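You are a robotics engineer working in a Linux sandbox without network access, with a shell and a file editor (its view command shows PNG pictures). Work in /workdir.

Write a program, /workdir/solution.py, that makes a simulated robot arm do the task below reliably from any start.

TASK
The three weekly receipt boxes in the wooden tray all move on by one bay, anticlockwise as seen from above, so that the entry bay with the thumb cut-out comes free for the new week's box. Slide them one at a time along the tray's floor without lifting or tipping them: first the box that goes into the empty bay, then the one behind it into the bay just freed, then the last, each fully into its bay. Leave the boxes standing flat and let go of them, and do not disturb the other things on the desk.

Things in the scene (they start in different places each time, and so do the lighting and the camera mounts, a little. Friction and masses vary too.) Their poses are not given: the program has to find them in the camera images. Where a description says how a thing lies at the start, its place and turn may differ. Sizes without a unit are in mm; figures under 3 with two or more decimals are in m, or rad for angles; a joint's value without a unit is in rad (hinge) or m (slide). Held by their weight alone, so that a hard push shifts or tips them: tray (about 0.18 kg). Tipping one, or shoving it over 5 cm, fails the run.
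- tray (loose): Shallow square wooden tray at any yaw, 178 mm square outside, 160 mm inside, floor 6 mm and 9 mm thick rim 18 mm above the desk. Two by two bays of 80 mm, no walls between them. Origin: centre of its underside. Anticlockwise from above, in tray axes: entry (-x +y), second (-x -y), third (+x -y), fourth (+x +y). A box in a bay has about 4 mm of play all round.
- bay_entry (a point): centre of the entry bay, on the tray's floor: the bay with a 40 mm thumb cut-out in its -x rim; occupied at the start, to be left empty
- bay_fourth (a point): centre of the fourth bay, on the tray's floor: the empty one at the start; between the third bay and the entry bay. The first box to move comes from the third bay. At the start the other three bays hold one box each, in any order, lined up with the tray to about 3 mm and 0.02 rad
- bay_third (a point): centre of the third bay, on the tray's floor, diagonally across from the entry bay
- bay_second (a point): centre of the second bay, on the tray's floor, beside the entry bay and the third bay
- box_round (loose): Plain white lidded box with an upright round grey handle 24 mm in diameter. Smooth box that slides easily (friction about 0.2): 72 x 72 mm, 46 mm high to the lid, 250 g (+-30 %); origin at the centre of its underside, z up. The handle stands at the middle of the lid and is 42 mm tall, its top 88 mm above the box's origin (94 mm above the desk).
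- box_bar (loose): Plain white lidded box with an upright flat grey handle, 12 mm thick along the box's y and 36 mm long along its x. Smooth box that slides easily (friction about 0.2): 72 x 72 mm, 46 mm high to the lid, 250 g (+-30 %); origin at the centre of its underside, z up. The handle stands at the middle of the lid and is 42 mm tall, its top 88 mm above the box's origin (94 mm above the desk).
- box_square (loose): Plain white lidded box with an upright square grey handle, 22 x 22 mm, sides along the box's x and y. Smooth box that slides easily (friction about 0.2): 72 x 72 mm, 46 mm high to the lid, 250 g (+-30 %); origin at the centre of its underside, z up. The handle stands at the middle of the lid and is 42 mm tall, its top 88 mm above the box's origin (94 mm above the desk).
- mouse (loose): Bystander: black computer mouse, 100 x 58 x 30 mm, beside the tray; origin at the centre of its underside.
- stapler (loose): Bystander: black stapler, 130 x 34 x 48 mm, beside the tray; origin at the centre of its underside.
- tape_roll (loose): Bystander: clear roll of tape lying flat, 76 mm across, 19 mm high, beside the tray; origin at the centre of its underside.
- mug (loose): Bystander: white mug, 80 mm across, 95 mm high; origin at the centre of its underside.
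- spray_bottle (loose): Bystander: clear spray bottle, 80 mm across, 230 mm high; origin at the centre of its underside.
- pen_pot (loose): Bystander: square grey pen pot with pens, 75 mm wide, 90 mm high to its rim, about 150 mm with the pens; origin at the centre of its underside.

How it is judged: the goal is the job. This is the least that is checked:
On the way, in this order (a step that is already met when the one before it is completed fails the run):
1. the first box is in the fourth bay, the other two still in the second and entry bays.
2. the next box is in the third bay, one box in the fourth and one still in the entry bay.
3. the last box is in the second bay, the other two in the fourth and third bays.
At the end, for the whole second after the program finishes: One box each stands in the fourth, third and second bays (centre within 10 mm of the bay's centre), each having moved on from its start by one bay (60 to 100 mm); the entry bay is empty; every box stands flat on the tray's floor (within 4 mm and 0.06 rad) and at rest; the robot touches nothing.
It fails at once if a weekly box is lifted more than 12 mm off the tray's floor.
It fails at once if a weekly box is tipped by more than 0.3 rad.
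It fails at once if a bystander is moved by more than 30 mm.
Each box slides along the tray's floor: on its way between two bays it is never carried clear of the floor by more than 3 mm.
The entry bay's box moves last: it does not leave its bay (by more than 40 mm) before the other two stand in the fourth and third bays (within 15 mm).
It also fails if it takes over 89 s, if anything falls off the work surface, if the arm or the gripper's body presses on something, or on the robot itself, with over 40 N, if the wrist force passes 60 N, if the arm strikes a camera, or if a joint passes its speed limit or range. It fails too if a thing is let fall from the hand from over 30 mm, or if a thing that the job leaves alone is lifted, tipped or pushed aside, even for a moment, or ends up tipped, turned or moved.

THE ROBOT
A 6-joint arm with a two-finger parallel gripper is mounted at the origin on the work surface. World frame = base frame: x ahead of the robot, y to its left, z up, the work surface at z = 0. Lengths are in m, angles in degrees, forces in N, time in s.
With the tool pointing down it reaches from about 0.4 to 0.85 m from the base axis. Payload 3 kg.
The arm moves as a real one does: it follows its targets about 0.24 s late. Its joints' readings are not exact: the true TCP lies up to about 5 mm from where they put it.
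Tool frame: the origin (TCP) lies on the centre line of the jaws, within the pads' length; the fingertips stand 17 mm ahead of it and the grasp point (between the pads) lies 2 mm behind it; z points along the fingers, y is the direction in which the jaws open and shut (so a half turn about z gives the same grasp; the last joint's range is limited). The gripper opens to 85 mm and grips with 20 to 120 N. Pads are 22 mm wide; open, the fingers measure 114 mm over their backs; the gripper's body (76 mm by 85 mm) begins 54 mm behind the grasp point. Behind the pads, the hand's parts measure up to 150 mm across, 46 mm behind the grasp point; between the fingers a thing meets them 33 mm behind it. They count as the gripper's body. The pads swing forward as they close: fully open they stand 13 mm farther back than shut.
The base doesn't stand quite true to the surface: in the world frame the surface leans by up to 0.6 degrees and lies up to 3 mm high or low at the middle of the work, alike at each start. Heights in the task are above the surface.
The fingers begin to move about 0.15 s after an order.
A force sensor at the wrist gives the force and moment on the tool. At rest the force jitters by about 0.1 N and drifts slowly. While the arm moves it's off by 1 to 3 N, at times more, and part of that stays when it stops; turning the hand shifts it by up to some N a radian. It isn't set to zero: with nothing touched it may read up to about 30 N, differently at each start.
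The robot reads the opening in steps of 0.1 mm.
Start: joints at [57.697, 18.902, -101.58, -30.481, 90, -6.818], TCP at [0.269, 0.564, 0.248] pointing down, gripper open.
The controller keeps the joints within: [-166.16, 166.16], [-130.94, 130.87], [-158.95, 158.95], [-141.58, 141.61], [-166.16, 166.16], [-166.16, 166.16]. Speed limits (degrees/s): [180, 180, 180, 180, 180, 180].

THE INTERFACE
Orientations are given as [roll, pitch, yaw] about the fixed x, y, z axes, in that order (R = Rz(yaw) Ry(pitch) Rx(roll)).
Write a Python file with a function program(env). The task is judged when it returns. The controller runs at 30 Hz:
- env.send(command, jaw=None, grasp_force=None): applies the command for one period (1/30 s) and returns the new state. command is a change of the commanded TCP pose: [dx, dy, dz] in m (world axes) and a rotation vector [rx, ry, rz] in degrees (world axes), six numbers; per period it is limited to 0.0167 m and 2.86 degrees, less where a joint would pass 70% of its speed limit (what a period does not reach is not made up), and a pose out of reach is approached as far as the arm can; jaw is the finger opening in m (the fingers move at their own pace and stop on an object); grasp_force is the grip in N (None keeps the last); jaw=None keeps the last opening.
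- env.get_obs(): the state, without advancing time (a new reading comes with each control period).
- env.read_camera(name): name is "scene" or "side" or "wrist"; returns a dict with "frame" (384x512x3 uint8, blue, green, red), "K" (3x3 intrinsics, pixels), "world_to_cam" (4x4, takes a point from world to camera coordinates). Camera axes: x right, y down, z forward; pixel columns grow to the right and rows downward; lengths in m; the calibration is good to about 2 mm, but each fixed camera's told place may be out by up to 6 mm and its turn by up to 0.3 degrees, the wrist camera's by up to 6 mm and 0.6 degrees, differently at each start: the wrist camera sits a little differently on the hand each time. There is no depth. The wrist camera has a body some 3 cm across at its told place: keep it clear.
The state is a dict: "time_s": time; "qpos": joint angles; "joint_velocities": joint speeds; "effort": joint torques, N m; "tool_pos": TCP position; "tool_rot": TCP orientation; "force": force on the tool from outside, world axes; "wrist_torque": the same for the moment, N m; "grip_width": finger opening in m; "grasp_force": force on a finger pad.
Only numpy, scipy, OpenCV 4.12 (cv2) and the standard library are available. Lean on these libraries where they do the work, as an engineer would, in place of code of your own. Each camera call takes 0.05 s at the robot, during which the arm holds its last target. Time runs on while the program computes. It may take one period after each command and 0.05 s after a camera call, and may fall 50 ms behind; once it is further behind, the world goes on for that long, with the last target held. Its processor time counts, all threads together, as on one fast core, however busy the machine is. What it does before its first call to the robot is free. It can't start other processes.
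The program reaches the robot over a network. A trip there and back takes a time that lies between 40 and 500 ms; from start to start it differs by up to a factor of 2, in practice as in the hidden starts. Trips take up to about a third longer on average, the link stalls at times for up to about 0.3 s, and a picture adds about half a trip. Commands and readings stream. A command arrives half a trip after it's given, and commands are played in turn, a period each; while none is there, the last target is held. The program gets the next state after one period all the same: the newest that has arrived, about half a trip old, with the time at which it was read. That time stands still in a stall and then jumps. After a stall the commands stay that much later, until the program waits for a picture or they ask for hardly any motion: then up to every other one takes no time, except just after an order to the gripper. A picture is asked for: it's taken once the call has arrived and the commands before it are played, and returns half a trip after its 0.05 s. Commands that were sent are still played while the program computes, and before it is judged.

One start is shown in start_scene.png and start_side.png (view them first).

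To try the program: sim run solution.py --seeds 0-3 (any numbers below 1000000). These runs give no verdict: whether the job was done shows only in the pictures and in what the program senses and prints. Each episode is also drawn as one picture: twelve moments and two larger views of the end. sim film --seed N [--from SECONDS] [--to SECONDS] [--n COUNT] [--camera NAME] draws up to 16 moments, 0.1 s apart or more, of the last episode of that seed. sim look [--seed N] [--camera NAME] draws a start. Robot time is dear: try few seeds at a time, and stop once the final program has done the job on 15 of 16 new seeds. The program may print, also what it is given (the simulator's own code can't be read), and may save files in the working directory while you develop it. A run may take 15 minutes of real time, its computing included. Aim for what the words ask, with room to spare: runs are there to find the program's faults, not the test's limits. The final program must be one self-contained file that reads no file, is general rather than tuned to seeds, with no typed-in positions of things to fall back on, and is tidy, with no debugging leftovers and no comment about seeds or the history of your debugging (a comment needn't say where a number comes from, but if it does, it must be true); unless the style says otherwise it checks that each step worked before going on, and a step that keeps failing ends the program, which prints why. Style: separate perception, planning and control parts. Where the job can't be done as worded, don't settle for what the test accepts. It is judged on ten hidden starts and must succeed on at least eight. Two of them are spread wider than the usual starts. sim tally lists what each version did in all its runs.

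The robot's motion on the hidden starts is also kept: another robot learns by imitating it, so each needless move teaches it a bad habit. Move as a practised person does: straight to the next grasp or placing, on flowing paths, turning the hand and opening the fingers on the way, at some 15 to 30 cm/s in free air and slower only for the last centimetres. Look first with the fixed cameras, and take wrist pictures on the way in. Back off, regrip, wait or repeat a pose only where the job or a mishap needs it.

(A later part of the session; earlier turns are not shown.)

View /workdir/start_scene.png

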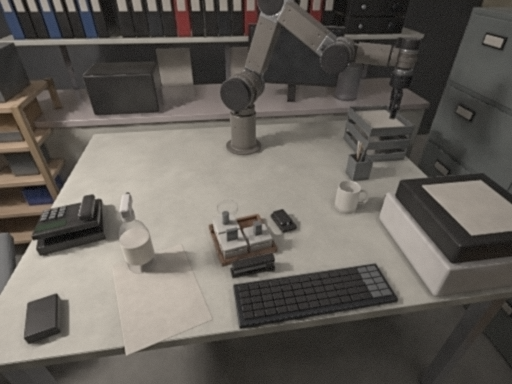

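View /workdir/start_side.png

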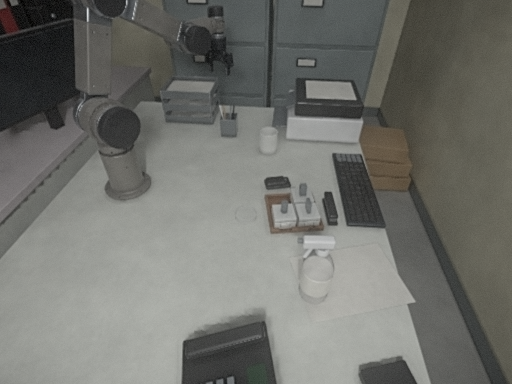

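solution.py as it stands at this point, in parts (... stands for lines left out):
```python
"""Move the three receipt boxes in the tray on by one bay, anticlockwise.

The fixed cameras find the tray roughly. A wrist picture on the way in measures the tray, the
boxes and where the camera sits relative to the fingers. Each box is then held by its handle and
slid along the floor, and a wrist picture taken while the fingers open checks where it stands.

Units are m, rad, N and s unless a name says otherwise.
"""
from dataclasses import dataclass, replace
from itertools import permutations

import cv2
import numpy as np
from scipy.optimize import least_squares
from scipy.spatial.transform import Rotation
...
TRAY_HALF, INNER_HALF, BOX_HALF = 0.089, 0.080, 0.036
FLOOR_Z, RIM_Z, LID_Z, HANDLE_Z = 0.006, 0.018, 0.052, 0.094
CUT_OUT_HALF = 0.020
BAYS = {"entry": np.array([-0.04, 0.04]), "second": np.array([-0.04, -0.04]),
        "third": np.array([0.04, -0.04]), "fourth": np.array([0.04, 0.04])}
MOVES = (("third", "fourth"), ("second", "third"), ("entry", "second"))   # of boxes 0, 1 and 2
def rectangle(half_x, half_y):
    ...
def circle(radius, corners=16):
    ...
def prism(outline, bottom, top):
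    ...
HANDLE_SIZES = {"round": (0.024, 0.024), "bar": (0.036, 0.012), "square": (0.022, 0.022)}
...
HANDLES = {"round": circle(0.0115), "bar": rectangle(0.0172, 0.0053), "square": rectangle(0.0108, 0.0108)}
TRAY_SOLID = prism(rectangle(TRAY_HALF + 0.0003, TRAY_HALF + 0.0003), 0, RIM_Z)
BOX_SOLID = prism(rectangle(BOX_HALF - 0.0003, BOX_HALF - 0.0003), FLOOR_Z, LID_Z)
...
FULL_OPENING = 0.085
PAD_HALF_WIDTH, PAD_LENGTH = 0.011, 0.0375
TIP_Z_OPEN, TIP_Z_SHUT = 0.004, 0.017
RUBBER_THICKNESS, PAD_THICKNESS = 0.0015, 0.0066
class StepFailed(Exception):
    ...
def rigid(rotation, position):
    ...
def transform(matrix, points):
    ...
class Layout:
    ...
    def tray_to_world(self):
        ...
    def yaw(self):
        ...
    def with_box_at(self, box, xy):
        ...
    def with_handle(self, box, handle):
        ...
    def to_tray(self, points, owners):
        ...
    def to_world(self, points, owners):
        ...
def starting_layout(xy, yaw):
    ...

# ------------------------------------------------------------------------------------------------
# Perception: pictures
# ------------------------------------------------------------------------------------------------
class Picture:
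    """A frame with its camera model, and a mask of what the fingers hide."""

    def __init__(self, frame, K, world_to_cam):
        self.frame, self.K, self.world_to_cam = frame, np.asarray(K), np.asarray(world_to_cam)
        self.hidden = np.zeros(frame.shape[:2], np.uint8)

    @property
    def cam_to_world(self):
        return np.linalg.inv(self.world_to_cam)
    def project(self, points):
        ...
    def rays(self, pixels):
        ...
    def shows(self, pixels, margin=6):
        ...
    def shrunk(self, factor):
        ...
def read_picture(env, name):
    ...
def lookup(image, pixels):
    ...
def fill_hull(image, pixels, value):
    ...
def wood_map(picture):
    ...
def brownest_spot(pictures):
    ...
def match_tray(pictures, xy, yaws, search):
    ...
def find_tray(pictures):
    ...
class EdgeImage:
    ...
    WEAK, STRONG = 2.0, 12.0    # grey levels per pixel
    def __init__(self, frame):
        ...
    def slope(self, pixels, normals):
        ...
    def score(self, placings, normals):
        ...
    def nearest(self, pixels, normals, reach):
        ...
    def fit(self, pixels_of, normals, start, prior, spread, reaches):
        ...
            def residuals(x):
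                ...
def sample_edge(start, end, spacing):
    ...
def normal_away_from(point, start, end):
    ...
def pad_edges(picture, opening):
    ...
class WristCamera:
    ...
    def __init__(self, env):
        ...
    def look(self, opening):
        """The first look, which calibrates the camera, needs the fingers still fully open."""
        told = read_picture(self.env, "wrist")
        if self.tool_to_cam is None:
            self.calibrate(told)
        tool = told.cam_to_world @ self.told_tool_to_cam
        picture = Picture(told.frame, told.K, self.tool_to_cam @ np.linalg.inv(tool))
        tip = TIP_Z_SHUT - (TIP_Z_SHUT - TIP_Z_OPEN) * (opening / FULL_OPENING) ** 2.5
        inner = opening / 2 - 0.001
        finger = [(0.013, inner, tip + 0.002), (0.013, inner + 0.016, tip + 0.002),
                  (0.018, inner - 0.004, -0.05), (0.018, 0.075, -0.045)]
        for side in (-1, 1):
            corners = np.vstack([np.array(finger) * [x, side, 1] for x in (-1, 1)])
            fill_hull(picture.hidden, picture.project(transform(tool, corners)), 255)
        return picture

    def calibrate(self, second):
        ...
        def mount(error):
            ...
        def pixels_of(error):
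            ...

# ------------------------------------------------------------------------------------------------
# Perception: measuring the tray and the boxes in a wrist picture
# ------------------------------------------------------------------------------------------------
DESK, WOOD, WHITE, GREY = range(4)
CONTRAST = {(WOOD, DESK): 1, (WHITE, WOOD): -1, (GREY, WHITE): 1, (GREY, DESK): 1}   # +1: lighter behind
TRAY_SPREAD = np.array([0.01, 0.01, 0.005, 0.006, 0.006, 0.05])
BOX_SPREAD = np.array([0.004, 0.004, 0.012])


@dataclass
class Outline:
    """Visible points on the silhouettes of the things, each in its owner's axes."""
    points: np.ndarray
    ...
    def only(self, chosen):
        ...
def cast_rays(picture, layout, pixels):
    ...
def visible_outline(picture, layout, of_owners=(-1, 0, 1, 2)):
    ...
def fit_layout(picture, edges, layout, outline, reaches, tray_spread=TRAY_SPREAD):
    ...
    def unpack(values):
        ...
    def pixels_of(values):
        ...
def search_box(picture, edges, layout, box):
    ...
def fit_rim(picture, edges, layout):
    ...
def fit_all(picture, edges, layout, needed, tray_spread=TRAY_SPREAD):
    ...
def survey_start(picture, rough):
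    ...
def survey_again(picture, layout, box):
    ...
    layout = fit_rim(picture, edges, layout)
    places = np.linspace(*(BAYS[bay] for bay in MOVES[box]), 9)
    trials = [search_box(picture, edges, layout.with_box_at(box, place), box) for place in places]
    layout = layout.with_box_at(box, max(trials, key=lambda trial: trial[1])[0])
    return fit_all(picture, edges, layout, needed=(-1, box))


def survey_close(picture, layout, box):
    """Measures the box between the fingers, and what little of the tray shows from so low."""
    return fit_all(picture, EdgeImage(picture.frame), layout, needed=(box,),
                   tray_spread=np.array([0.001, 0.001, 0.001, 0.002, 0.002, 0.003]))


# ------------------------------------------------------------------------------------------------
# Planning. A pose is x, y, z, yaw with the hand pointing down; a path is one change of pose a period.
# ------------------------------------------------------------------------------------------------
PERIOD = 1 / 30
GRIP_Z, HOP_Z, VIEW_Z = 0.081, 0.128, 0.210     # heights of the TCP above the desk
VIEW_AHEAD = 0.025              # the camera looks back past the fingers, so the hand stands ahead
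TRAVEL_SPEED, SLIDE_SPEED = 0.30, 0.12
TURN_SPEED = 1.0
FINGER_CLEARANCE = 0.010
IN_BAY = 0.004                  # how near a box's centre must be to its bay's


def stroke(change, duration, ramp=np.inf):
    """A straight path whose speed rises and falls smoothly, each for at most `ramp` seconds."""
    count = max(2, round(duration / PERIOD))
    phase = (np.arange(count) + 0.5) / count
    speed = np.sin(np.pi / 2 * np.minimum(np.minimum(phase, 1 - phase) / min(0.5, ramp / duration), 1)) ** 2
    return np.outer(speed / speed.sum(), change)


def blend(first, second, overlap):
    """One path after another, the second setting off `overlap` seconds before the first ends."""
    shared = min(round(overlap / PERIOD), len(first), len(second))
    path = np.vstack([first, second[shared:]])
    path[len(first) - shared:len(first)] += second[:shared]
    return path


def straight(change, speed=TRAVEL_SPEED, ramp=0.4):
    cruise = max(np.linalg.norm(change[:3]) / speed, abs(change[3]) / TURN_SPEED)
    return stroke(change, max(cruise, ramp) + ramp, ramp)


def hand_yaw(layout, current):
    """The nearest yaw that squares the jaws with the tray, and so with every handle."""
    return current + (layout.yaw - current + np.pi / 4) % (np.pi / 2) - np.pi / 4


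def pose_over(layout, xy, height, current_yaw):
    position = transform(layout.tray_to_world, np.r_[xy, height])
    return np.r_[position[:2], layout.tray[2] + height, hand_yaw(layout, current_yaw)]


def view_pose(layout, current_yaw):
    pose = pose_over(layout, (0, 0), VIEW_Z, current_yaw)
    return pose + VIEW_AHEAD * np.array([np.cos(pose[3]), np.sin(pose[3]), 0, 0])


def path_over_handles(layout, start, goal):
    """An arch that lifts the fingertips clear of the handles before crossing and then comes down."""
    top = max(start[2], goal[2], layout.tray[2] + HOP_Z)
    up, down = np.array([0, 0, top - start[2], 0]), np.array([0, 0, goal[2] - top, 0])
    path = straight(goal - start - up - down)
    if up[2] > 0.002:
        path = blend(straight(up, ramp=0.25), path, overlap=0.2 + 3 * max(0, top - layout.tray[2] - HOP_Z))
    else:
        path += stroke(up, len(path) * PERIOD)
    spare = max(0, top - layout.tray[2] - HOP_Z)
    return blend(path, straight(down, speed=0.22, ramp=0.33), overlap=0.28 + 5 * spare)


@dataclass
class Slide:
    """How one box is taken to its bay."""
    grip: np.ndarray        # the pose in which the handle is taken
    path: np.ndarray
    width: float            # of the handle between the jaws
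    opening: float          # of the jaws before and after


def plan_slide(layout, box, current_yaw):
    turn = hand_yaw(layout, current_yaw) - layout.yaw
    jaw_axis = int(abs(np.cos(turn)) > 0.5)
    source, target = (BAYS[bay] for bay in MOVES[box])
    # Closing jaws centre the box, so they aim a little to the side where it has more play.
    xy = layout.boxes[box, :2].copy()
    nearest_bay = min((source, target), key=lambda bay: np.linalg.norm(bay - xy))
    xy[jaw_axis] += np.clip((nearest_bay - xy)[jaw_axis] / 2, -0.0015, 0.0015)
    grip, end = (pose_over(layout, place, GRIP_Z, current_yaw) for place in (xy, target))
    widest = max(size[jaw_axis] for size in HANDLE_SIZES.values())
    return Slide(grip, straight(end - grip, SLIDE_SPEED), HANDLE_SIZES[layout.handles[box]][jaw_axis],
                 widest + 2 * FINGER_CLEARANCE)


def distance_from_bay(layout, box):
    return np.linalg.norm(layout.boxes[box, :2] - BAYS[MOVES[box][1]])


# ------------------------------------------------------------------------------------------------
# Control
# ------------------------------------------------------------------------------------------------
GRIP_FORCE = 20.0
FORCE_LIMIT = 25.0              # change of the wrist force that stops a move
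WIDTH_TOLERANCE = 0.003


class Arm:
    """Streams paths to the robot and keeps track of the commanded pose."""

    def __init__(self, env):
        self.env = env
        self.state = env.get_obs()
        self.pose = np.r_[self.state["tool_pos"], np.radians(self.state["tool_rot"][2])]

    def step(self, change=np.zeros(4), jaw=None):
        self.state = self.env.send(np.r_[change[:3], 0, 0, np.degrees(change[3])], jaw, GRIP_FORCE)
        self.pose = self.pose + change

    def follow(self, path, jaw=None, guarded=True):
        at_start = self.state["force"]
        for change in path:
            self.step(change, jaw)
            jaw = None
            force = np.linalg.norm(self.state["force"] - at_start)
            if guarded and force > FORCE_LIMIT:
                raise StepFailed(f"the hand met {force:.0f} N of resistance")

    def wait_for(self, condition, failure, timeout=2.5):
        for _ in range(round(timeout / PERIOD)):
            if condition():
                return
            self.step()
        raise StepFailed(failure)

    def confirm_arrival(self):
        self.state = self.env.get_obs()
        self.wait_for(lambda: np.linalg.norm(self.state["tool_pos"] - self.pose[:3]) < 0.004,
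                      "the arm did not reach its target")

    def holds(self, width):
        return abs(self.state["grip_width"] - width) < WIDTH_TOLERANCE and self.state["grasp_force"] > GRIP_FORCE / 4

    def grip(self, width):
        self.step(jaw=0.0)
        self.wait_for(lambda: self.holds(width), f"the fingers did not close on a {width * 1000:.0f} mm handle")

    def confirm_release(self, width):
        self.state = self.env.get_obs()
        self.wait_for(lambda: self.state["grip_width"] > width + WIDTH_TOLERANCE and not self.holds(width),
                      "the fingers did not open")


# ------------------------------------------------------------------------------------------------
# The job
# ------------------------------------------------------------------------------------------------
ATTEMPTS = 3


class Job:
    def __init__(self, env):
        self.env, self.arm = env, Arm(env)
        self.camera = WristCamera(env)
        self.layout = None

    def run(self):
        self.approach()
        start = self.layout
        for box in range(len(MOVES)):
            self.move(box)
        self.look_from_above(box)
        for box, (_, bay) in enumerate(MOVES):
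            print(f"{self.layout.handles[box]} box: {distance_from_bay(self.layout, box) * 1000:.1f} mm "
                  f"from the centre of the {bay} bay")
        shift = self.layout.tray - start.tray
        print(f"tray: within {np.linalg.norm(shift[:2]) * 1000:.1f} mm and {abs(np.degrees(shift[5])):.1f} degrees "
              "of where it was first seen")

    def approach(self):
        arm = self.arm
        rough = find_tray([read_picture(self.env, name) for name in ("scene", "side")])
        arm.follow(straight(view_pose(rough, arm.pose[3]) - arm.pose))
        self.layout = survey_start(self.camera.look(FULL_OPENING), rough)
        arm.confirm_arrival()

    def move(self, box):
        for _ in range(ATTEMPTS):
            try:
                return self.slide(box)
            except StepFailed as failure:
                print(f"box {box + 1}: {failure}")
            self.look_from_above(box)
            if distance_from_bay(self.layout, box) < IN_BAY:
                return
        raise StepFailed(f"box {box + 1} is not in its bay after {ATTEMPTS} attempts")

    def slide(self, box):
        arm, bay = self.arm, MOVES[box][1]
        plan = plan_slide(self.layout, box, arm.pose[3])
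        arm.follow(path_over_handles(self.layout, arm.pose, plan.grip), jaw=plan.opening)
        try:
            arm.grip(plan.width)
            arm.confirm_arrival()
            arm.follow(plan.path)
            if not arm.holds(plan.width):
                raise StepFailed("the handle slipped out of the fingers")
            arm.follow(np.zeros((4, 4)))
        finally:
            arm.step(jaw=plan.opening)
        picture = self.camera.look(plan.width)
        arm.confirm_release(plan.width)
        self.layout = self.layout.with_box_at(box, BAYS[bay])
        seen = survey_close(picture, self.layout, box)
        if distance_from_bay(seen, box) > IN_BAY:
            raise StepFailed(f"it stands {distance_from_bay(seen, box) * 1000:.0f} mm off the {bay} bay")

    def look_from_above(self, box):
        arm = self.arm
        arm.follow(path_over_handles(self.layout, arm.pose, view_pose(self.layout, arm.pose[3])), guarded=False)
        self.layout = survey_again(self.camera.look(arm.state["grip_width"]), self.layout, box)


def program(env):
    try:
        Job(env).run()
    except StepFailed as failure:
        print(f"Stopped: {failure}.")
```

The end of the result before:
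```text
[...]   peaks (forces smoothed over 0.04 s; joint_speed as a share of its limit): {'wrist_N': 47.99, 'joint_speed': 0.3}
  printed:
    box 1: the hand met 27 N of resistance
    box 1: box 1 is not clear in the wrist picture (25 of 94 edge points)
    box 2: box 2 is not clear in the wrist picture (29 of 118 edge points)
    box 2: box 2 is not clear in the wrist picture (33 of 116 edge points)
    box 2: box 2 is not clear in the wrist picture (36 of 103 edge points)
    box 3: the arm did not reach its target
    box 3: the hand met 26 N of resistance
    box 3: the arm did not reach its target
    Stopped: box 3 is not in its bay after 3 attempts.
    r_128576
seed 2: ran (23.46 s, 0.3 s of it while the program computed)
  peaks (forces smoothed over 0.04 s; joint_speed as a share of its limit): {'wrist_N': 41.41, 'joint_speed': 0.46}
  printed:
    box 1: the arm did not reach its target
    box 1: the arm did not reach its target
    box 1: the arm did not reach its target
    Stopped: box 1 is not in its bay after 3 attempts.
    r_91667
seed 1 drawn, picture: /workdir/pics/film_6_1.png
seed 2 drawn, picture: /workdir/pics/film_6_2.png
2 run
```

```bash
cd /workdir; cat > a5.py <<'E'
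import pickle,sys,numpy as np
np.set_printoptions(precision=1,suppress=True,linewidth=170,floatmode='fixed')
ev=pickle.load(open('data/r_%s.pkl'%sys.argv[1],'rb')); a,b,k=float(sys.argv[2]),float(sys.argv[3]),int(sys.argv[4])
p=ev[0][1]['tool_pos'].copy(); f0=ev[0][1]['force']; t=0
for i,e in enumerate(ev):
    if e[0]=='send':
        p=p+e[1][:3]; o=e[3]; t=o['time_s']
        if a<t<b and (i%k==0 or e[2] is not None): print('%.2f'%t,p*1000,o['tool_pos']*1000,o['force']-f0,'w %.1f g %.1f'%(o['grip_width']*1000,o['grasp_force']),e[2] if e[2] is not None else '')
    elif e[0]=='cam' and a<t<b: print('CAM')
E
python a5.py 128576 5.5 16 3; echo;  python a5.py 91667 6.5 10 3
```

View /workdir/pics/film_6_1.png

```text
5.51 [592.3  70.4 108.4] [623.2  54.2 208.0] [0.7 0.4 0.4] w 56.2 g 0.0 
5.62 [592.2  70.4  90.0] [618.6  54.4 199.4] [-0.0  0.5  0.7] w 56.0 g 0.0 
5.72 [592.2  70.4  80.8] [612.0  57.2 183.0] [ 0.0  0.8 -0.3] w 56.0 g 0.0 
5.83 [592.2  70.4  79.3] [605.5  60.5 162.5] [0.5 0.4 0.4] w 56.0 g 0.0 
5.87 [592.2  70.4  79.3] [603.8  61.5 155.8] [0.4 0.3 0.3] w 56.0 g 0.0 0.0
5.92 [592.2  70.4  79.3] [601.5  62.7 145.5] [-1.0  1.4 -1.0] w 56.0 g 0.0 
6.02 [592.2  70.4  79.3] [598.3  64.3 125.9] [ 0.0  1.4 -0.1] w 56.0 g 0.0 
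6.12 [592.2  70.4  79.3] [596.3  65.2 107.0] [ 0.4  1.1 -0.6] w 56.0 g 0.0 
6.21 [592.2  70.4  79.3] [595.3  65.5  96.3] [-0.2  0.9  0.1] w 56.0 g 0.0 
6.31 [592.2  70.4  79.3] [594.5  66.3  88.3] [ 0.2  0.3 -0.7] w 56.0 g 0.0 
6.42 [592.2  70.4  79.3] [593.5  67.9  83.8] [0.2 0.7 0.2] w 47.7 g 0.0 
6.51 [592.2  70.4  79.3] [593.0  69.0  81.9] [ 0.7  0.1 -0.1] w 34.1 g 0.0 
6.63 [592.2  70.4  79.3] [593.0  69.9  81.2] [-0.2 -1.2  5.6] w 23.2 g 19.6 
6.70 [592.1  70.3  79.3] [593.1  70.1  81.2] [-1.0 -1.8  7.8] w 23.2 g 19.7 
6.78 [591.2  68.0  79.3] [593.2  70.2  81.1] [-1.4 -1.6  8.9] w 23.2 g 19.8 
6.90 [588.8  61.6  79.3] [593.2  70.2  81.1] [-1.6 -1.4  9.6] w 23.2 g 19.8 
6.99 [585.0  51.6  79.3] [593.3  70.2  81.1] [-1.7 -1.3  9.8] w 23.2 g 19.9 
7.08 [580.7  40.4  79.3] [593.3  70.2  81.1] [-1.7 -1.3 10.2] w 23.2 g 19.9 
7.19 [576.5  29.2  79.3] [593.3  70.2  81.1] [-2.0 -1.0  8.7] w 23.2 g 19.8 
7.25 [572.2  17.9  79.3] [593.1  70.2  81.1] [ 3.3 -0.1 10.4] w 23.2 g 19.9 
7.38 [568.1   7.2  79.3] [592.2  70.1  80.9] [ 5.8  6.2 30.5] w 23.2 g 21.4 
7.42 [568.1   7.2  79.3] [591.8  69.2  80.7] [ 3.4  6.0 29.9] w 23.2 g 21.1 0.055999999999999994
7.48 [568.1   7.2  80.4] [589.7  65.5  79.8] [ 2.8  8.9 36.0] w 23.2 g 22.5 
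7.58 [568.1   7.2  94.6] [586.6  57.2  79.7] [ 2.2  8.7 35.9] w 23.2 g 22.5 
7.67 [568.2   7.2 123.4] [583.2  48.0  79.6] [ 3.1  7.0 35.5] w 23.2 g 22.5 
7.79 [569.7   8.2 154.0] [578.6  35.5  79.6] [ 2.0  7.3 36.3] w 23.2 g 22.5 
7.88 [575.7  12.1 184.3] [575.5  26.9  79.5] [ 2.8  7.9 34.4] w 23.2 g 22.5 
8.00 [586.8  19.2 204.5] [569.9  18.3  77.2] [-0.6 -0.3 -0.8] w 32.8 g 0.0 
8.09 [600.4  27.9 208.3] [569.3  14.5  83.1] [-0.1  0.7 -0.8] w 46.4 g 0.0 
8.19 [612.6  35.8 208.3] [567.6  12.3  96.8] [ 0.5  1.4 -1.4] w 55.9 g 0.0 
8.29 [620.4  40.8 208.3] [566.1  12.0 116.7] [-1.7  1.2  0.6] w 56.0 g 0.0 
8.38 [623.2  42.6 208.3] [569.3  11.6 140.4] [-0.6  0.1  1.6] w 56.0 g 0.0 
CAM
9.02 [623.4  42.8 208.3] [619.3  39.6 207.8] [ 0.2 -0.0 -0.6] w 56.0 g 0.0 0.055999999999999994
9.07 [622.8  42.5 208.3] [620.5  40.6 208.1] [ 0.5  0.4 -0.1] w 56.0 g 0.0 
9.22 [618.9  40.9 206.8] [622.5  42.2 208.6] [0.7 0.2 0.3] w 56.0 g 0.0 
9.32 [610.3  37.4 197.7] [623.0  42.6 208.7] [0.1 0.4 0.2] w 56.0 g 0.0 
9.43 [598.3  32.5 179.6] [623.2  42.9 208.8] [0.2 0.4 0.1] w 56.0 g 0.0 
9.53 [586.4  27.6 158.1] [623.3  42.9 208.8] [0.1 0.2 0.0] w 56.0 g 0.0 
9.62 [577.7  24.1 136.4] [623.3  43.0 208.8] [0.3 0.2 0.2] w 56.0 g 0.0 
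9.75 [573.8  22.5 114.8] [622.9  43.0 208.3] [1.3 0.4 2.9] w 56.0 g 0.0 
9.81 [573.2  22.2  94.8] [619.7  43.1 204.4] [ 1.2 -0.5  1.5] w 56.0 g 0.0 
9.94 [573.2  22.2  82.4] [610.0  41.9 192.4] [ 0.6  0.4 -0.6] w 56.0 g 0.0 
10.03 [573.2  22.2  79.1] [602.9  38.7 183.7] [0.9 0.2 1.2] w 56.0 g 0.0 
10.09 [573.2  22.2  79.0] [596.8  35.9 173.0] [1.6 0.3 0.5] w 56.0 g 0.0 0.0
10.12 [573.2  22.2  79.0] [593.7  34.6 166.7] [ 1.1 -0.0  1.3] w 56.0 g 0.0 
10.23 [573.2  22.2  79.0] [585.4  31.0 145.0] [ 0.3 -0.1  2.4] w 56.0 g 0.0 
10.34 [573.2  22.2  79.0] [580.3  28.8 123.0] [ 1.4 -1.2  0.3] w 56.0 g 0.0 
10.45 [573.2  22.2  79.0] [577.5  27.7 104.3] [0.3 0.3 1.2] w 56.0 g 0.0 
10.54 [573.2  22.2  79.0] [576.1  27.3  93.7] [-0.1 -0.2 -1.4] w 56.0 g 0.0 
10.63 [573.2  22.2  79.0] [575.2  26.5  87.4] [ 0.8  0.1 -1.1] w 50.2 g 0.0 
10.74 [573.2  22.2  79.0] [574.3  25.0  83.3] [ 0.5  0.3 -0.3] w 34.1 g 0.0 
10.90 [573.1  21.9  79.0] [574.6  23.6  81.9] [-1.7  2.6 11.7] w 23.2 g 19.6 
10.98 [572.3  19.8  79.0] [574.8  23.5  81.8] [-2.6  2.4 14.1] w 23.2 g 19.8 
11.09 [570.6  15.3  79.0] [574.9  23.4  81.8] [-3.2  2.3 15.4] w 23.2 g 19.9 
11.22 [568.2   9.0  79.0] [575.0  23.3  81.8] [-3.2  2.4 16.1] w 23.2 g 19.9 
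11.32 [565.9   2.7  79.0] [575.0  23.3  81.8] [-3.0  2.7 15.8] w 23.2 g 19.9 
11.42 [564.2  -1.9  79.0] [575.0  23.1  81.9] [ 0.5  3.8 11.3] w 23.2 g 19.6 
11.52 [563.4  -4.0  79.0] [574.7  21.9  81.8] [ 1.7  5.2 20.5] w 23.2 g 20.3 
11.62 [563.3  -4.3  79.0] [574.1  19.0  81.7] [ 0.9  8.2 32.6] w 23.2 g 21.3 
11.71 [563.3  -4.3  79.0] [573.2  15.0  81.3] [ 4.1 10.2 39.5] w 23.2 g 22.2 
11.76 [563.3  -4.3  79.0] [572.5  12.6  81.1] [ 4.1 10.2 44.2] w 23.2 g 22.3 0.055999999999999994
CAM
12.31 [563.3  -4.3  79.1] [564.6  -2.4  79.0] [0.2 0.2 0.5] w 32.8 g 0.0 
12.47 [563.3  -4.3  87.5] [563.8  -3.3  78.4] [0.1 0.2 0.5] w 55.6 g 0.0 
12.57 [563.3  -4.3 112.9] [563.5  -3.6  78.1] [0.5 0.5 0.9] w 56.0 g 0.0 
12.69 [564.0  -3.7 143.5] [563.2  -3.7  78.3] [-0.0  0.6  1.0] w 56.0 g 0.0 
12.79 [568.7   0.0 174.1] [563.3  -3.8  79.0] [-0.1  0.4  0.4] w 56.0 g 0.0 
12.88 [578.9   8.2 199.5] [563.2  -3.8  80.4] [ 0.6  0.4 -0.5] w 56.0 g 0.0 
12.98 [593.1  19.4 207.9] [562.2  -3.7  88.2] [ 1.1 -1.1 -0.2] w 56.0 g 0.0 
13.07 [607.4  30.7 208.0] [559.9  -3.4 101.0] [-0.3  1.3 -0.2] w 56.0 g 0.0 
13.16 [617.6  38.9 208.0] [560.1  -3.4 115.4] [-0.8  0.9  0.1] w 56.0 g 0.0 
13.22 [622.3  42.6 208.0] [561.2  -3.6 129.2] [1.8 0.1 0.1] w 56.0 g 0.0 
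13.35 [623.0  43.2 208.0] [567.3  -3.2 159.1] [ 1.0 -0.7 -0.4] w 56.0 g 0.0 
CAM
14.00 [623.0  43.2 208.0] [620.1  39.4 208.9] [0.4 0.1 0.1] w 56.0 g 0.0 0.055999999999999994
14.03 [623.2  43.2 208.0] [620.7  40.2 208.8] [ 0.4  0.2 -0.0] w 56.0 g 0.0 
14.13 [625.4  43.2 207.5] [621.8  41.6 208.7] [0.2 0.4 0.1] w 56.0 g 0.0 
14.22 [631.6  43.2 201.0] [622.3  42.4 208.6] [0.4 0.2 0.2] w 56.0 g 0.0 
14.32 [641.3  43.3 184.3] [622.6  42.9 208.6] [0.1 0.4 0.1] w 56.0 g 0.0 
14.43 [652.1  43.4 162.2] [622.8  43.2 208.6] [ 0.1  0.4 -0.1] w 56.0 g 0.0 
14.52 [660.8  43.5 139.9] [623.1  43.3 208.6] [-0.2  0.5  0.0] w 56.0 g 0.0 
14.62 [665.6  43.5 117.5] [624.4  43.3 208.1] [0.2 0.8 0.6] w 56.0 g 0.0 
14.74 [666.9  43.5  96.3] [627.5  43.5 201.8] [-0.3 -0.2  0.6] w 56.0 g 0.0 
14.81 [666.9  43.5  82.9] [632.0  43.5 195.5] [0.2 0.3 0.3] w 56.0 g 0.0 
14.94 [666.9  43.5  79.2] [643.6  43.5 175.4] [-0.5 -0.8 -0.3] w 56.0 g 0.0 
14.99 [666.9  43.5  79.2] [648.0  43.6 166.0] [ 0.3 -0.1  1.5] w 56.0 g 0.0 0.0
15.01 [666.9  43.5  79.2] [649.5  43.6 162.7] [ 0.4 -1.1  1.5] w 56.0 g 0.0 
15.13 [666.9  43.5  79.2] [658.3  43.6 136.7] [ 0.2 -0.4  0.1] w 56.0 g 0.0 
15.24 [666.9  43.5  79.2] [662.5  43.6 114.3] [ 0.6  0.1 -0.9] w 56.0 g 0.0 
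15.32 [666.9  43.5  79.2] [664.0  43.7 100.0] [ 0.7 -0.0 -1.7] w 56.0 g 0.0 
15.44 [666.9  43.5  79.2] [665.3  43.7  87.9] [ 0.5 -0.1  0.3] w 56.0 g 0.0 
15.53 [666.9  43.5  79.2] [666.0  43.7  84.0] [-0.0  0.6 -0.2] w 45.3 g 0.0 
15.63 [666.9  43.5  79.2] [666.5  43.7  81.5] [-0.1  0.0 -0.5] w 29.1 g 0.0 
15.81 [666.3  43.7  79.2] [667.3  43.7  81.1] [-2.8  0.7  9.8] w 21.7 g 21.3 
15.90 [662.8  45.0  79.2] [667.5  43.7  81.0] [-3.5  0.5 11.8] w 21.7 g 21.6 
15.97 [655.1  47.8  79.2] [667.5  43.7  81.0] [-3.8  0.5 12.6] w 21.7 g 21.7 

6.53 [ 411.5 -125.5   77.1] [ 414.6 -126.7   81.5] [-8.5  2.5 33.4] w 21.7 g 25.8 
6.63 [ 411.5 -125.5   77.1] [ 414.8 -126.8   81.5] [-9.8  3.2 36.8] w 21.7 g 26.3 
6.72 [ 411.5 -125.5   77.1] [ 414.9 -126.8   81.5] [-9.1  3.2 37.0] w 21.7 g 26.4 
6.78 [ 411.5 -125.5   77.1] [ 414.9 -126.8   81.5] [-10.5   3.5  38.6] w 21.7 g 26.6 
6.92 [ 411.5 -125.5   77.1] [ 415.0 -126.8   81.5] [-9.8  3.4 38.7] w 21.7 g 26.6 
7.02 [ 411.5 -125.5   77.1] [ 415.0 -126.8   81.5] [-10.8   3.7  39.6] w 21.7 g 26.7 
7.13 [ 411.5 -125.5   77.1] [ 415.0 -126.8   81.5] [-11.3   3.8  39.8] w 21.7 g 26.8 
7.22 [ 411.5 -125.5   77.1] [ 415.0 -126.8   81.5] [-9.9  3.3 38.6] w 21.7 g 26.6 
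7.34 [ 411.5 -125.5   77.1] [ 415.0 -126.8   81.5] [-10.1   3.4  38.7] w 21.7 g 26.6 
7.43 [ 411.5 -125.5   77.1] [ 415.0 -126.8   81.4] [-10.0   3.3  38.9] w 21.7 g 26.6 
7.53 [ 411.5 -125.5   77.1] [ 415.0 -126.8   81.5] [-9.9  3.3 39.0] w 21.7 g 26.7 
7.63 [ 411.5 -125.5   77.1] [ 415.0 -126.8   81.5] [-10.0   3.4  38.7] w 21.7 g 26.7 
7.74 [ 411.5 -125.5   77.1] [ 415.0 -126.8   81.5] [-10.1   3.4  38.8] w 21.7 g 26.7 
7.83 [ 411.5 -125.5   77.1] [ 415.0 -126.8   81.5] [-9.9  3.3 38.8] w 21.7 g 26.7 
7.89 [ 411.5 -125.5   77.1] [ 415.0 -126.8   81.5] [-10.0   3.3  38.7] w 21.7 g 26.7 
8.03 [ 411.5 -125.5   77.1] [ 415.0 -126.8   81.5] [-10.0   3.4  39.0] w 21.7 g 26.7 
8.11 [ 411.5 -125.5   77.1] [ 415.0 -126.8   81.5] [-10.0   3.5  38.8] w 21.7 g 26.7 
8.23 [ 411.5 -125.5   77.1] [ 415.0 -126.8   81.5] [-10.0   3.5  38.9] w 21.7 g 26.7 
8.34 [ 411.5 -125.5   77.1] [ 415.0 -126.8   81.5] [-10.0   3.4  38.8] w 21.7 g 26.7 
8.43 [ 411.5 -125.5   77.1] [ 415.0 -126.8   81.5] [-10.1   3.4  38.9] w 21.7 g 26.7 
8.49 [ 411.5 -125.5   77.1] [ 415.0 -126.8   81.5] [-9.9  3.4 38.8] w 21.7 g 26.7 
8.63 [ 411.5 -125.5   77.1] [ 415.0 -126.8   81.5] [-10.0   3.4  38.9] w 21.7 g 26.7 
8.72 [ 411.5 -125.5   77.1] [ 415.0 -126.8   81.5] [-9.9  3.4 38.8] w 21.7 g 26.7 
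8.82 [ 411.5 -125.5   77.1] [ 415.0 -126.8   81.5] [-9.8  3.4 38.8] w 21.7 g 26.7 
8.88 [ 411.5 -125.5   77.1] [ 415.0 -126.8   81.5] [-10.0   3.3  38.8] w 21.7 g 26.7 0.044
9.04 [ 411.5 -125.5   80.9] [ 415.0 -126.8   81.5] [-9.8  3.3 38.8] w 21.7 g 26.7 
9.13 [ 411.5 -125.5  101.2] [ 415.0 -126.8   81.5] [-10.0   3.4  38.7] w 21.7 g 26.7 
9.18 [ 411.8 -125.5  131.4] [ 415.0 -126.8   81.5] [-9.9  3.4 38.8] w 21.7 g 26.7 
9.34 [ 415.6 -125.2  162.0] [ 414.8 -126.8   81.2] [-0.4 -0.1 -2.2] w 23.1 g 0.0 
9.44 [ 426.3 -124.4  190.8] [ 413.7 -126.2   81.1] [ 0.4 -0.8 -0.5] w 37.4 g 0.0 
9.53 [ 443.0 -123.2  205.0] [ 411.6 -125.1   87.1] [ 0.4 -1.3 -1.5] w 43.9 g 0.0 
9.62 [ 461.6 -121.9  206.1] [ 410.0 -124.3   99.6] [-1.2 -1.1 -1.8] w 44.1 g 0.0 
9.68 [ 476.6 -120.8  206.1] [ 411.0 -124.8  112.2] [ 0.1 -0.6 -0.3] w 44.1 g 0.0 
9.81 [ 484.9 -120.2  206.1] [ 416.8 -127.6  145.8] [-0.3 -2.6 -1.3] w 44.1 g 0.0 
9.93 [ 487.0 -120.0  206.1] [ 425.9 -128.3  173.4] [-0.7 -2.1  0.3] w 44.1 g 0.0 
CAM
```

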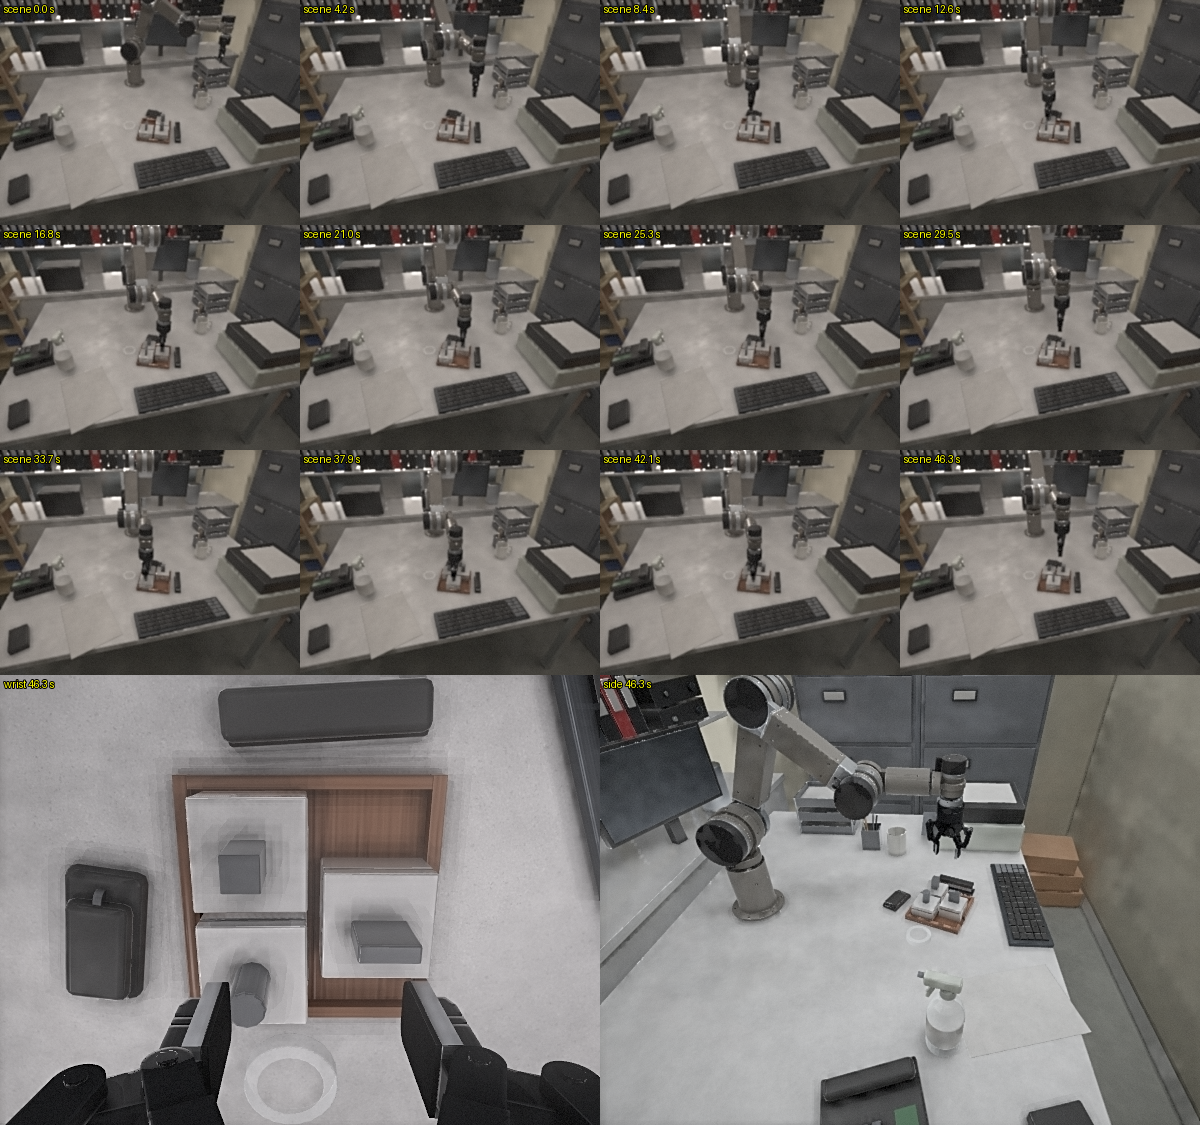

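```bash
cd /workdir; python - <<'E'
s=open('solution.py').read()
i=s.index('def survey_close')
s=s[:i]+'''def survey_close(picture, layout, box):
    """Measures the box between the fingers against what little of the tray shows from so low."""
    edges = EdgeImage(picture.frame)
    layout = layout.with_box_at(box, search_box(picture, edges, layout, box)[0])
    return fit_all(picture, edges, layout, needed=(box,), tray_spread=CLOSE_TRAY_SPREAD)


# ------------------------------------------------------------------------------------------------
# Planning. A pose is x, y, z, yaw with the hand pointing down; a path is one change of pose a period.
# ------------------------------------------------------------------------------------------------
PERIOD = 1 / 30
PUSH_Z, HOP_Z, VIEW_Z = 0.080, 0.128, 0.210     # heights of the TCP above the desk
VIEW_AHEAD = 0.025              # the camera looks back past the fingers, so the hand stands ahead
TRAVEL_SPEED, DESCENT_SPEED, PUSH_SPEED = 0.30, 0.20, 0.11
TURN_SPEED = 1.35
FINGER_CLEARANCE = 0.011        # between a pad and the handle as the hand comes down
BACK_OFF = 0.008                # the pad leaves the handle by this much as the hand rises
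PLAY = 0.004                    # a box whose centre is this near its bay's, on both axes, is fully in it


def stroke(change, duration, ramp=np.inf):
    """A straight path whose speed rises and falls smoothly, each for at most `ramp` seconds."""
    count = max(2, round(duration / PERIOD))
    phase = (np.arange(count) + 0.5) / count
    speed = np.sin(np.pi / 2 * np.minimum(np.minimum(phase, 1 - phase) / min(0.5, ramp / duration), 1)) ** 2
    return np.outer(speed / speed.sum(), change)


def straight(change, speed, ramp):
    cruise = max(np.linalg.norm(change[:3]) / speed, abs(change[3]) / TURN_SPEED)
    return stroke(change, max(cruise, ramp) + ramp, ramp)


def blend(first, second, overlap):
    """One path after another, the second setting off `overlap` seconds before the first ends."""
    shared = min(round(overlap / PERIOD), len(first), len(second))
    path = np.vstack([first, second[shared:]])
    path[len(first) - shared:len(first)] += second[:shared]
    return path


def hand_yaw(layout, jaw_axis):
    """The yaw that opens the jaws along one of the tray's axes.

    Of the two that do, it is the one within the last joint's range that has the camera
    facing away from the robot's base, or to its left."""
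    highest = min(np.arctan2(layout.tray[1], layout.tray[0]) + np.radians(143), np.radians(135))
    return highest - (highest - layout.yaw - (1 - jaw_axis) * np.pi / 2) % np.pi


def pose_over(layout, xy, height, yaw):
    position = transform(layout.tray_to_world, np.r_[xy, height])
    return np.r_[position[:2], layout.tray[2] + height, yaw]


def view_pose(layout, yaw):
    return pose_over(layout, (0, 0), VIEW_Z, yaw) + VIEW_AHEAD * np.array([np.cos(yaw), np.sin(yaw), 0, 0])


def path_over_handles(layout, start, goal, back_off):
    """An arch that lifts the fingertips clear of the handles, crosses, and comes down.

    Rising, crossing and descending overlap for as long as the fingertips are above the handles."""
    clear = layout.tray[2] + HOP_Z
    top = max(start[2], goal[2], clear)
    up, down = np.array([0, 0, top - start[2], 0]), np.array([0, 0, goal[2] - top, 0])
    path = straight(goal - start - up - down - back_off, TRAVEL_SPEED, ramp=0.35)
    if up.any():
        rise = blend(stroke(back_off, 0.3), straight(up, TRAVEL_SPEED, ramp=0.27), overlap=0.25)
        path = blend(rise, path, overlap=0.27 + (top - clear) / TRAVEL_SPEED)
    if down.any():
        descent = straight(down, DESCENT_SPEED, ramp=0.33)
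        path = blend(path, descent, overlap=0.27 + (top - clear) / DESCENT_SPEED)
    return path


def offset_from_bay(layout, box):
    return layout.boxes[box, :2] - BAYS[MOVES[box][1]]


def in_bay(layout, box):
    return np.abs(offset_from_bay(layout, box)).max() < PLAY


def push_axis(layout, box):
    return np.abs(offset_from_bay(layout, box)).argmax()


def jaw_opening(layout):
    """One opening that straddles every handle still to be pushed."""
    return 2 * FINGER_CLEARANCE + max(HANDLE_SIZES[handle][push_axis(layout, box)]
                                      for box, handle in enumerate(layout.handles) if not in_bay(layout, box))


@dataclass
class Push:
    """The fingers come down astride a handle at `start`, and the rear pad pushes it until `end`."""
    start: np.ndarray
    end: np.ndarray
    back_off: np.ndarray


def plan_push(layout, box, opening):
    axis = push_axis(layout, box)
    forward = -np.sign(offset_from_bay(layout, box)[axis]) * np.eye(2)[axis]
    lead = (opening - HANDLE_SIZES[layout.handles[box]][axis]) / 2     # of the TCP over the pushed handle
    bay = BAYS[MOVES[box][1]]
    start, end, clear = (pose_over(layout, xy, PUSH_Z, hand_yaw(layout, axis)) for xy in (
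        layout.boxes[box, :2] + (lead - FINGER_CLEARANCE) * forward,
        bay + lead * forward,
        bay + (lead - BACK_OFF) * forward))
    return Push(start, end, clear - end)


# ------------------------------------------------------------------------------------------------
# Control
# ------------------------------------------------------------------------------------------------
FORCE_LIMIT = 15.0              # change of the wrist force that stops a move
ARM_LAG = 0.24


class Arm:
    """Streams paths to the robot and keeps track of the commanded pose."""

    def __init__(self, env):
        self.env = env
        self.state = env.get_obs()
        self.pose = np.r_[self.state["tool_pos"], np.radians(self.state["tool_rot"][2])]

    def step(self, change, jaw=None):
        self.state = self.env.send(np.r_[change[:3], 0, 0, np.degrees(change[3])], jaw)
        self.pose = self.pose + change

    def follow(self, path, jaw=None, guarded=True):
        at_start = self.state["force"]
        for change in path:
            self.step(change, jaw)
            jaw = None
            force = np.linalg.norm(self.state["force"] - at_start)
            if guarded and force > FORCE_LIMIT:
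                raise StepFailed(f"the hand met {force:.0f} N of resistance")

    def catch_up(self):
        self.follow(np.zeros((round(ARM_LAG / PERIOD), 4)))

    def confirm_arrival(self, timeout=2.0):
        self.state = self.env.get_obs()
        for _ in range(round(timeout / PERIOD)):
            if np.linalg.norm(self.state["tool_pos"] - self.pose[:3]) < 0.006:
                return
            self.step(np.zeros(4))
        raise StepFailed("the arm did not reach its target")


# ------------------------------------------------------------------------------------------------
# The job
# ------------------------------------------------------------------------------------------------
ATTEMPTS = 3


class Job:
    def __init__(self, env):
        self.env, self.arm = env, Arm(env)
        self.camera = WristCamera(env)
        self.layout = None
        self.opening = FULL_OPENING
        self.back_off = np.zeros(4)     # how the next move must begin, to get the pad off a handle

    def run(self):
        self.approach()
        first_seen = self.layout
        for box in range(len(MOVES)):
            self.move(box)
        self.look_from_above(len(MOVES) - 1)
        self.report(first_seen)

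    def approach(self):
        arm = self.arm
        rough = find_tray([read_picture(self.env, name) for name in ("scene", "side")])
        view = view_pose(rough, hand_yaw(rough, push_axis(rough, 0)))
        arm.follow(straight(view - arm.pose, TRAVEL_SPEED, ramp=0.45))
        self.layout = survey_start(self.camera.look(self.opening), rough)
        arm.confirm_arrival()

    def move(self, box):
        for _ in range(ATTEMPTS):
            try:
                return self.push(box)
            except StepFailed as failure:
                print(f"box {box + 1}: {failure}")
            self.look_from_above(box)
            if in_bay(self.layout, box):
                return
        raise StepFailed(f"box {box + 1} is not in its bay after {ATTEMPTS} attempts")

    def push(self, box):
        arm, bay = self.arm, MOVES[box][1]
        if self.opening == FULL_OPENING:
            self.opening = jaw_opening(self.layout)
        plan = plan_push(self.layout, box, self.opening)
        way_in = path_over_handles(self.layout, arm.pose, plan.start, self.back_off)
        self.back_off = plan.back_off
        arm.follow(blend(way_in, straight(plan.end - plan.start, PUSH_SPEED, ramp=0.35), overlap=0.15), self.opening)
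        arm.catch_up()
        picture = self.camera.look(self.opening)
        arm.confirm_arrival()
        # The picture is taken as the hand comes to rest, with a last bit of the push still to come.
        to_come = ((plan.end[:3] - picture.hand) @ self.layout.tray_to_world[:3, :3])[:2]
        seen = survey_close(picture, self.layout.with_box_at(box, BAYS[bay] - to_come), box)
        self.layout = self.layout.with_box_at(box, seen.boxes[box, :2] + to_come)
        if not in_bay(self.layout, box):
            raise StepFailed(f"it is {np.linalg.norm(offset_from_bay(self.layout, box)) * 1000:.0f} mm "
                             f"off the {bay} bay")

    def look_from_above(self, box):
        arm, view = self.arm, view_pose(self.layout, self.arm.pose[3])
        self.opening = FULL_OPENING
        arm.follow(path_over_handles(self.layout, arm.pose, view, self.back_off), self.opening, guarded=False)
        self.back_off = np.zeros(4)
        self.layout = survey_again(self.camera.look(self.opening), self.layout, box)

    def report(self, first_seen):
        for box, (_, bay) in enumerate(MOVES):
            x, y = offset_from_bay(self.layout, box) * 1000
            print(f"{self.layout.handles[box]} box: {x:+.1f}, {y:+.1f} mm from the centre of the {bay} bay, "
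                  f"turned {np.degrees(self.layout.boxes[box, 2]):+.1f} degrees")
        shift = self.layout.tray - first_seen.tray
        print(f"tray: {np.linalg.norm(shift[:2]) * 1000:.1f} mm and {abs(np.degrees(shift[5])):.1f} degrees "
              "from where it was first seen")
        if not all(in_bay(self.layout, box) for box in range(len(MOVES))):
            raise StepFailed("a box is not fully in its bay")
        print("Done: the entry bay is free.")


def program(env):
    try:
        Job(env).run()
    except StepFailed as failure:
        print(f"Stopped: {failure}.")
'''
s=s.replace('''BOX_SPREAD = np''','''CLOSE_TRAY_SPREAD = np.array([0.001, 0.001, 0.001, 0.002, 0.002, 0.003])
BOX_SPREAD = np''')
s=s.replace('''    def __init__(self, frame, K, world_to_cam):
''','''    def __init__(self, frame, K, world_to_cam, hand=None):
''').replace('''        self.hidden = np.zeros(''','''        self.hand = hand        # for a wrist picture, where the TCP was when it was taken
        self.hidden = np.zeros(''').replace("self.tool_to_cam @ np.linalg.inv(tool))","self.tool_to_cam @ np.linalg.inv(tool), tool[:3, 3])")
s=s.replace('''Each box is then held by its handle and
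slid along the floor, and a wrist picture taken while the fingers open checks where it stands.
''','''The fingers then come down astride each
handle and push it with the rear pad. The handle is not clamped, so the box stays on the floor under
its own weight and the stiff arm can neither lift it nor press it down. A wrist picture at the end of
each push checks where the box stands.
''')
open('solution.py','w').write(s)
E
cat solution.py rec.py > dev.py; sim run dev.py --seeds 1-2
```

```text
seed 1: ran (18.75 s, 0.23 s of it while the program computed)
  peaks (forces smoothed over 0.04 s; joint_speed as a share of its limit): {'wrist_N': 2.86, 'joint_speed': 0.4}
  printed:
    round box: -1.9, +0.8 mm from the centre of the fourth bay, turned +1.3 degrees
    square box: +0.8, +0.1 mm from the centre of the third bay, turned -0.3 degrees
    bar box: +1.9, +0.4 mm from the centre of the second bay, turned +0.1 degrees
    tray: 0.3 mm and 0.0 degrees from where it was first seen
    Done: the entry bay is free.
    r_128576
seed 2: ran (18.13 s, 0.33 s of it while the program computed)
  peaks (forces smoothed over 0.04 s; joint_speed as a share of its limit): {'wrist_N': 2.24, 'joint_speed': 0.45}
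  printed:
    square box: +0.2, +1.3 mm from the centre of the fourth bay, turned +0.3 degrees
    round box: +1.2, +2.1 mm from the centre of the third bay, turned +0.6 degrees
    bar box: -0.2, +1.2 mm from the centre of the second bay, turned +0.0 degrees
    tray: 0.7 mm and 0.1 degrees from where it was first seen
    Done: the entry bay is free.
    r_91667
seed 1 drawn, picture: /workdir/pics/film_8_1.png
seed 2 drawn, picture: /workdir/pics/film_8_2.png
2 run
```

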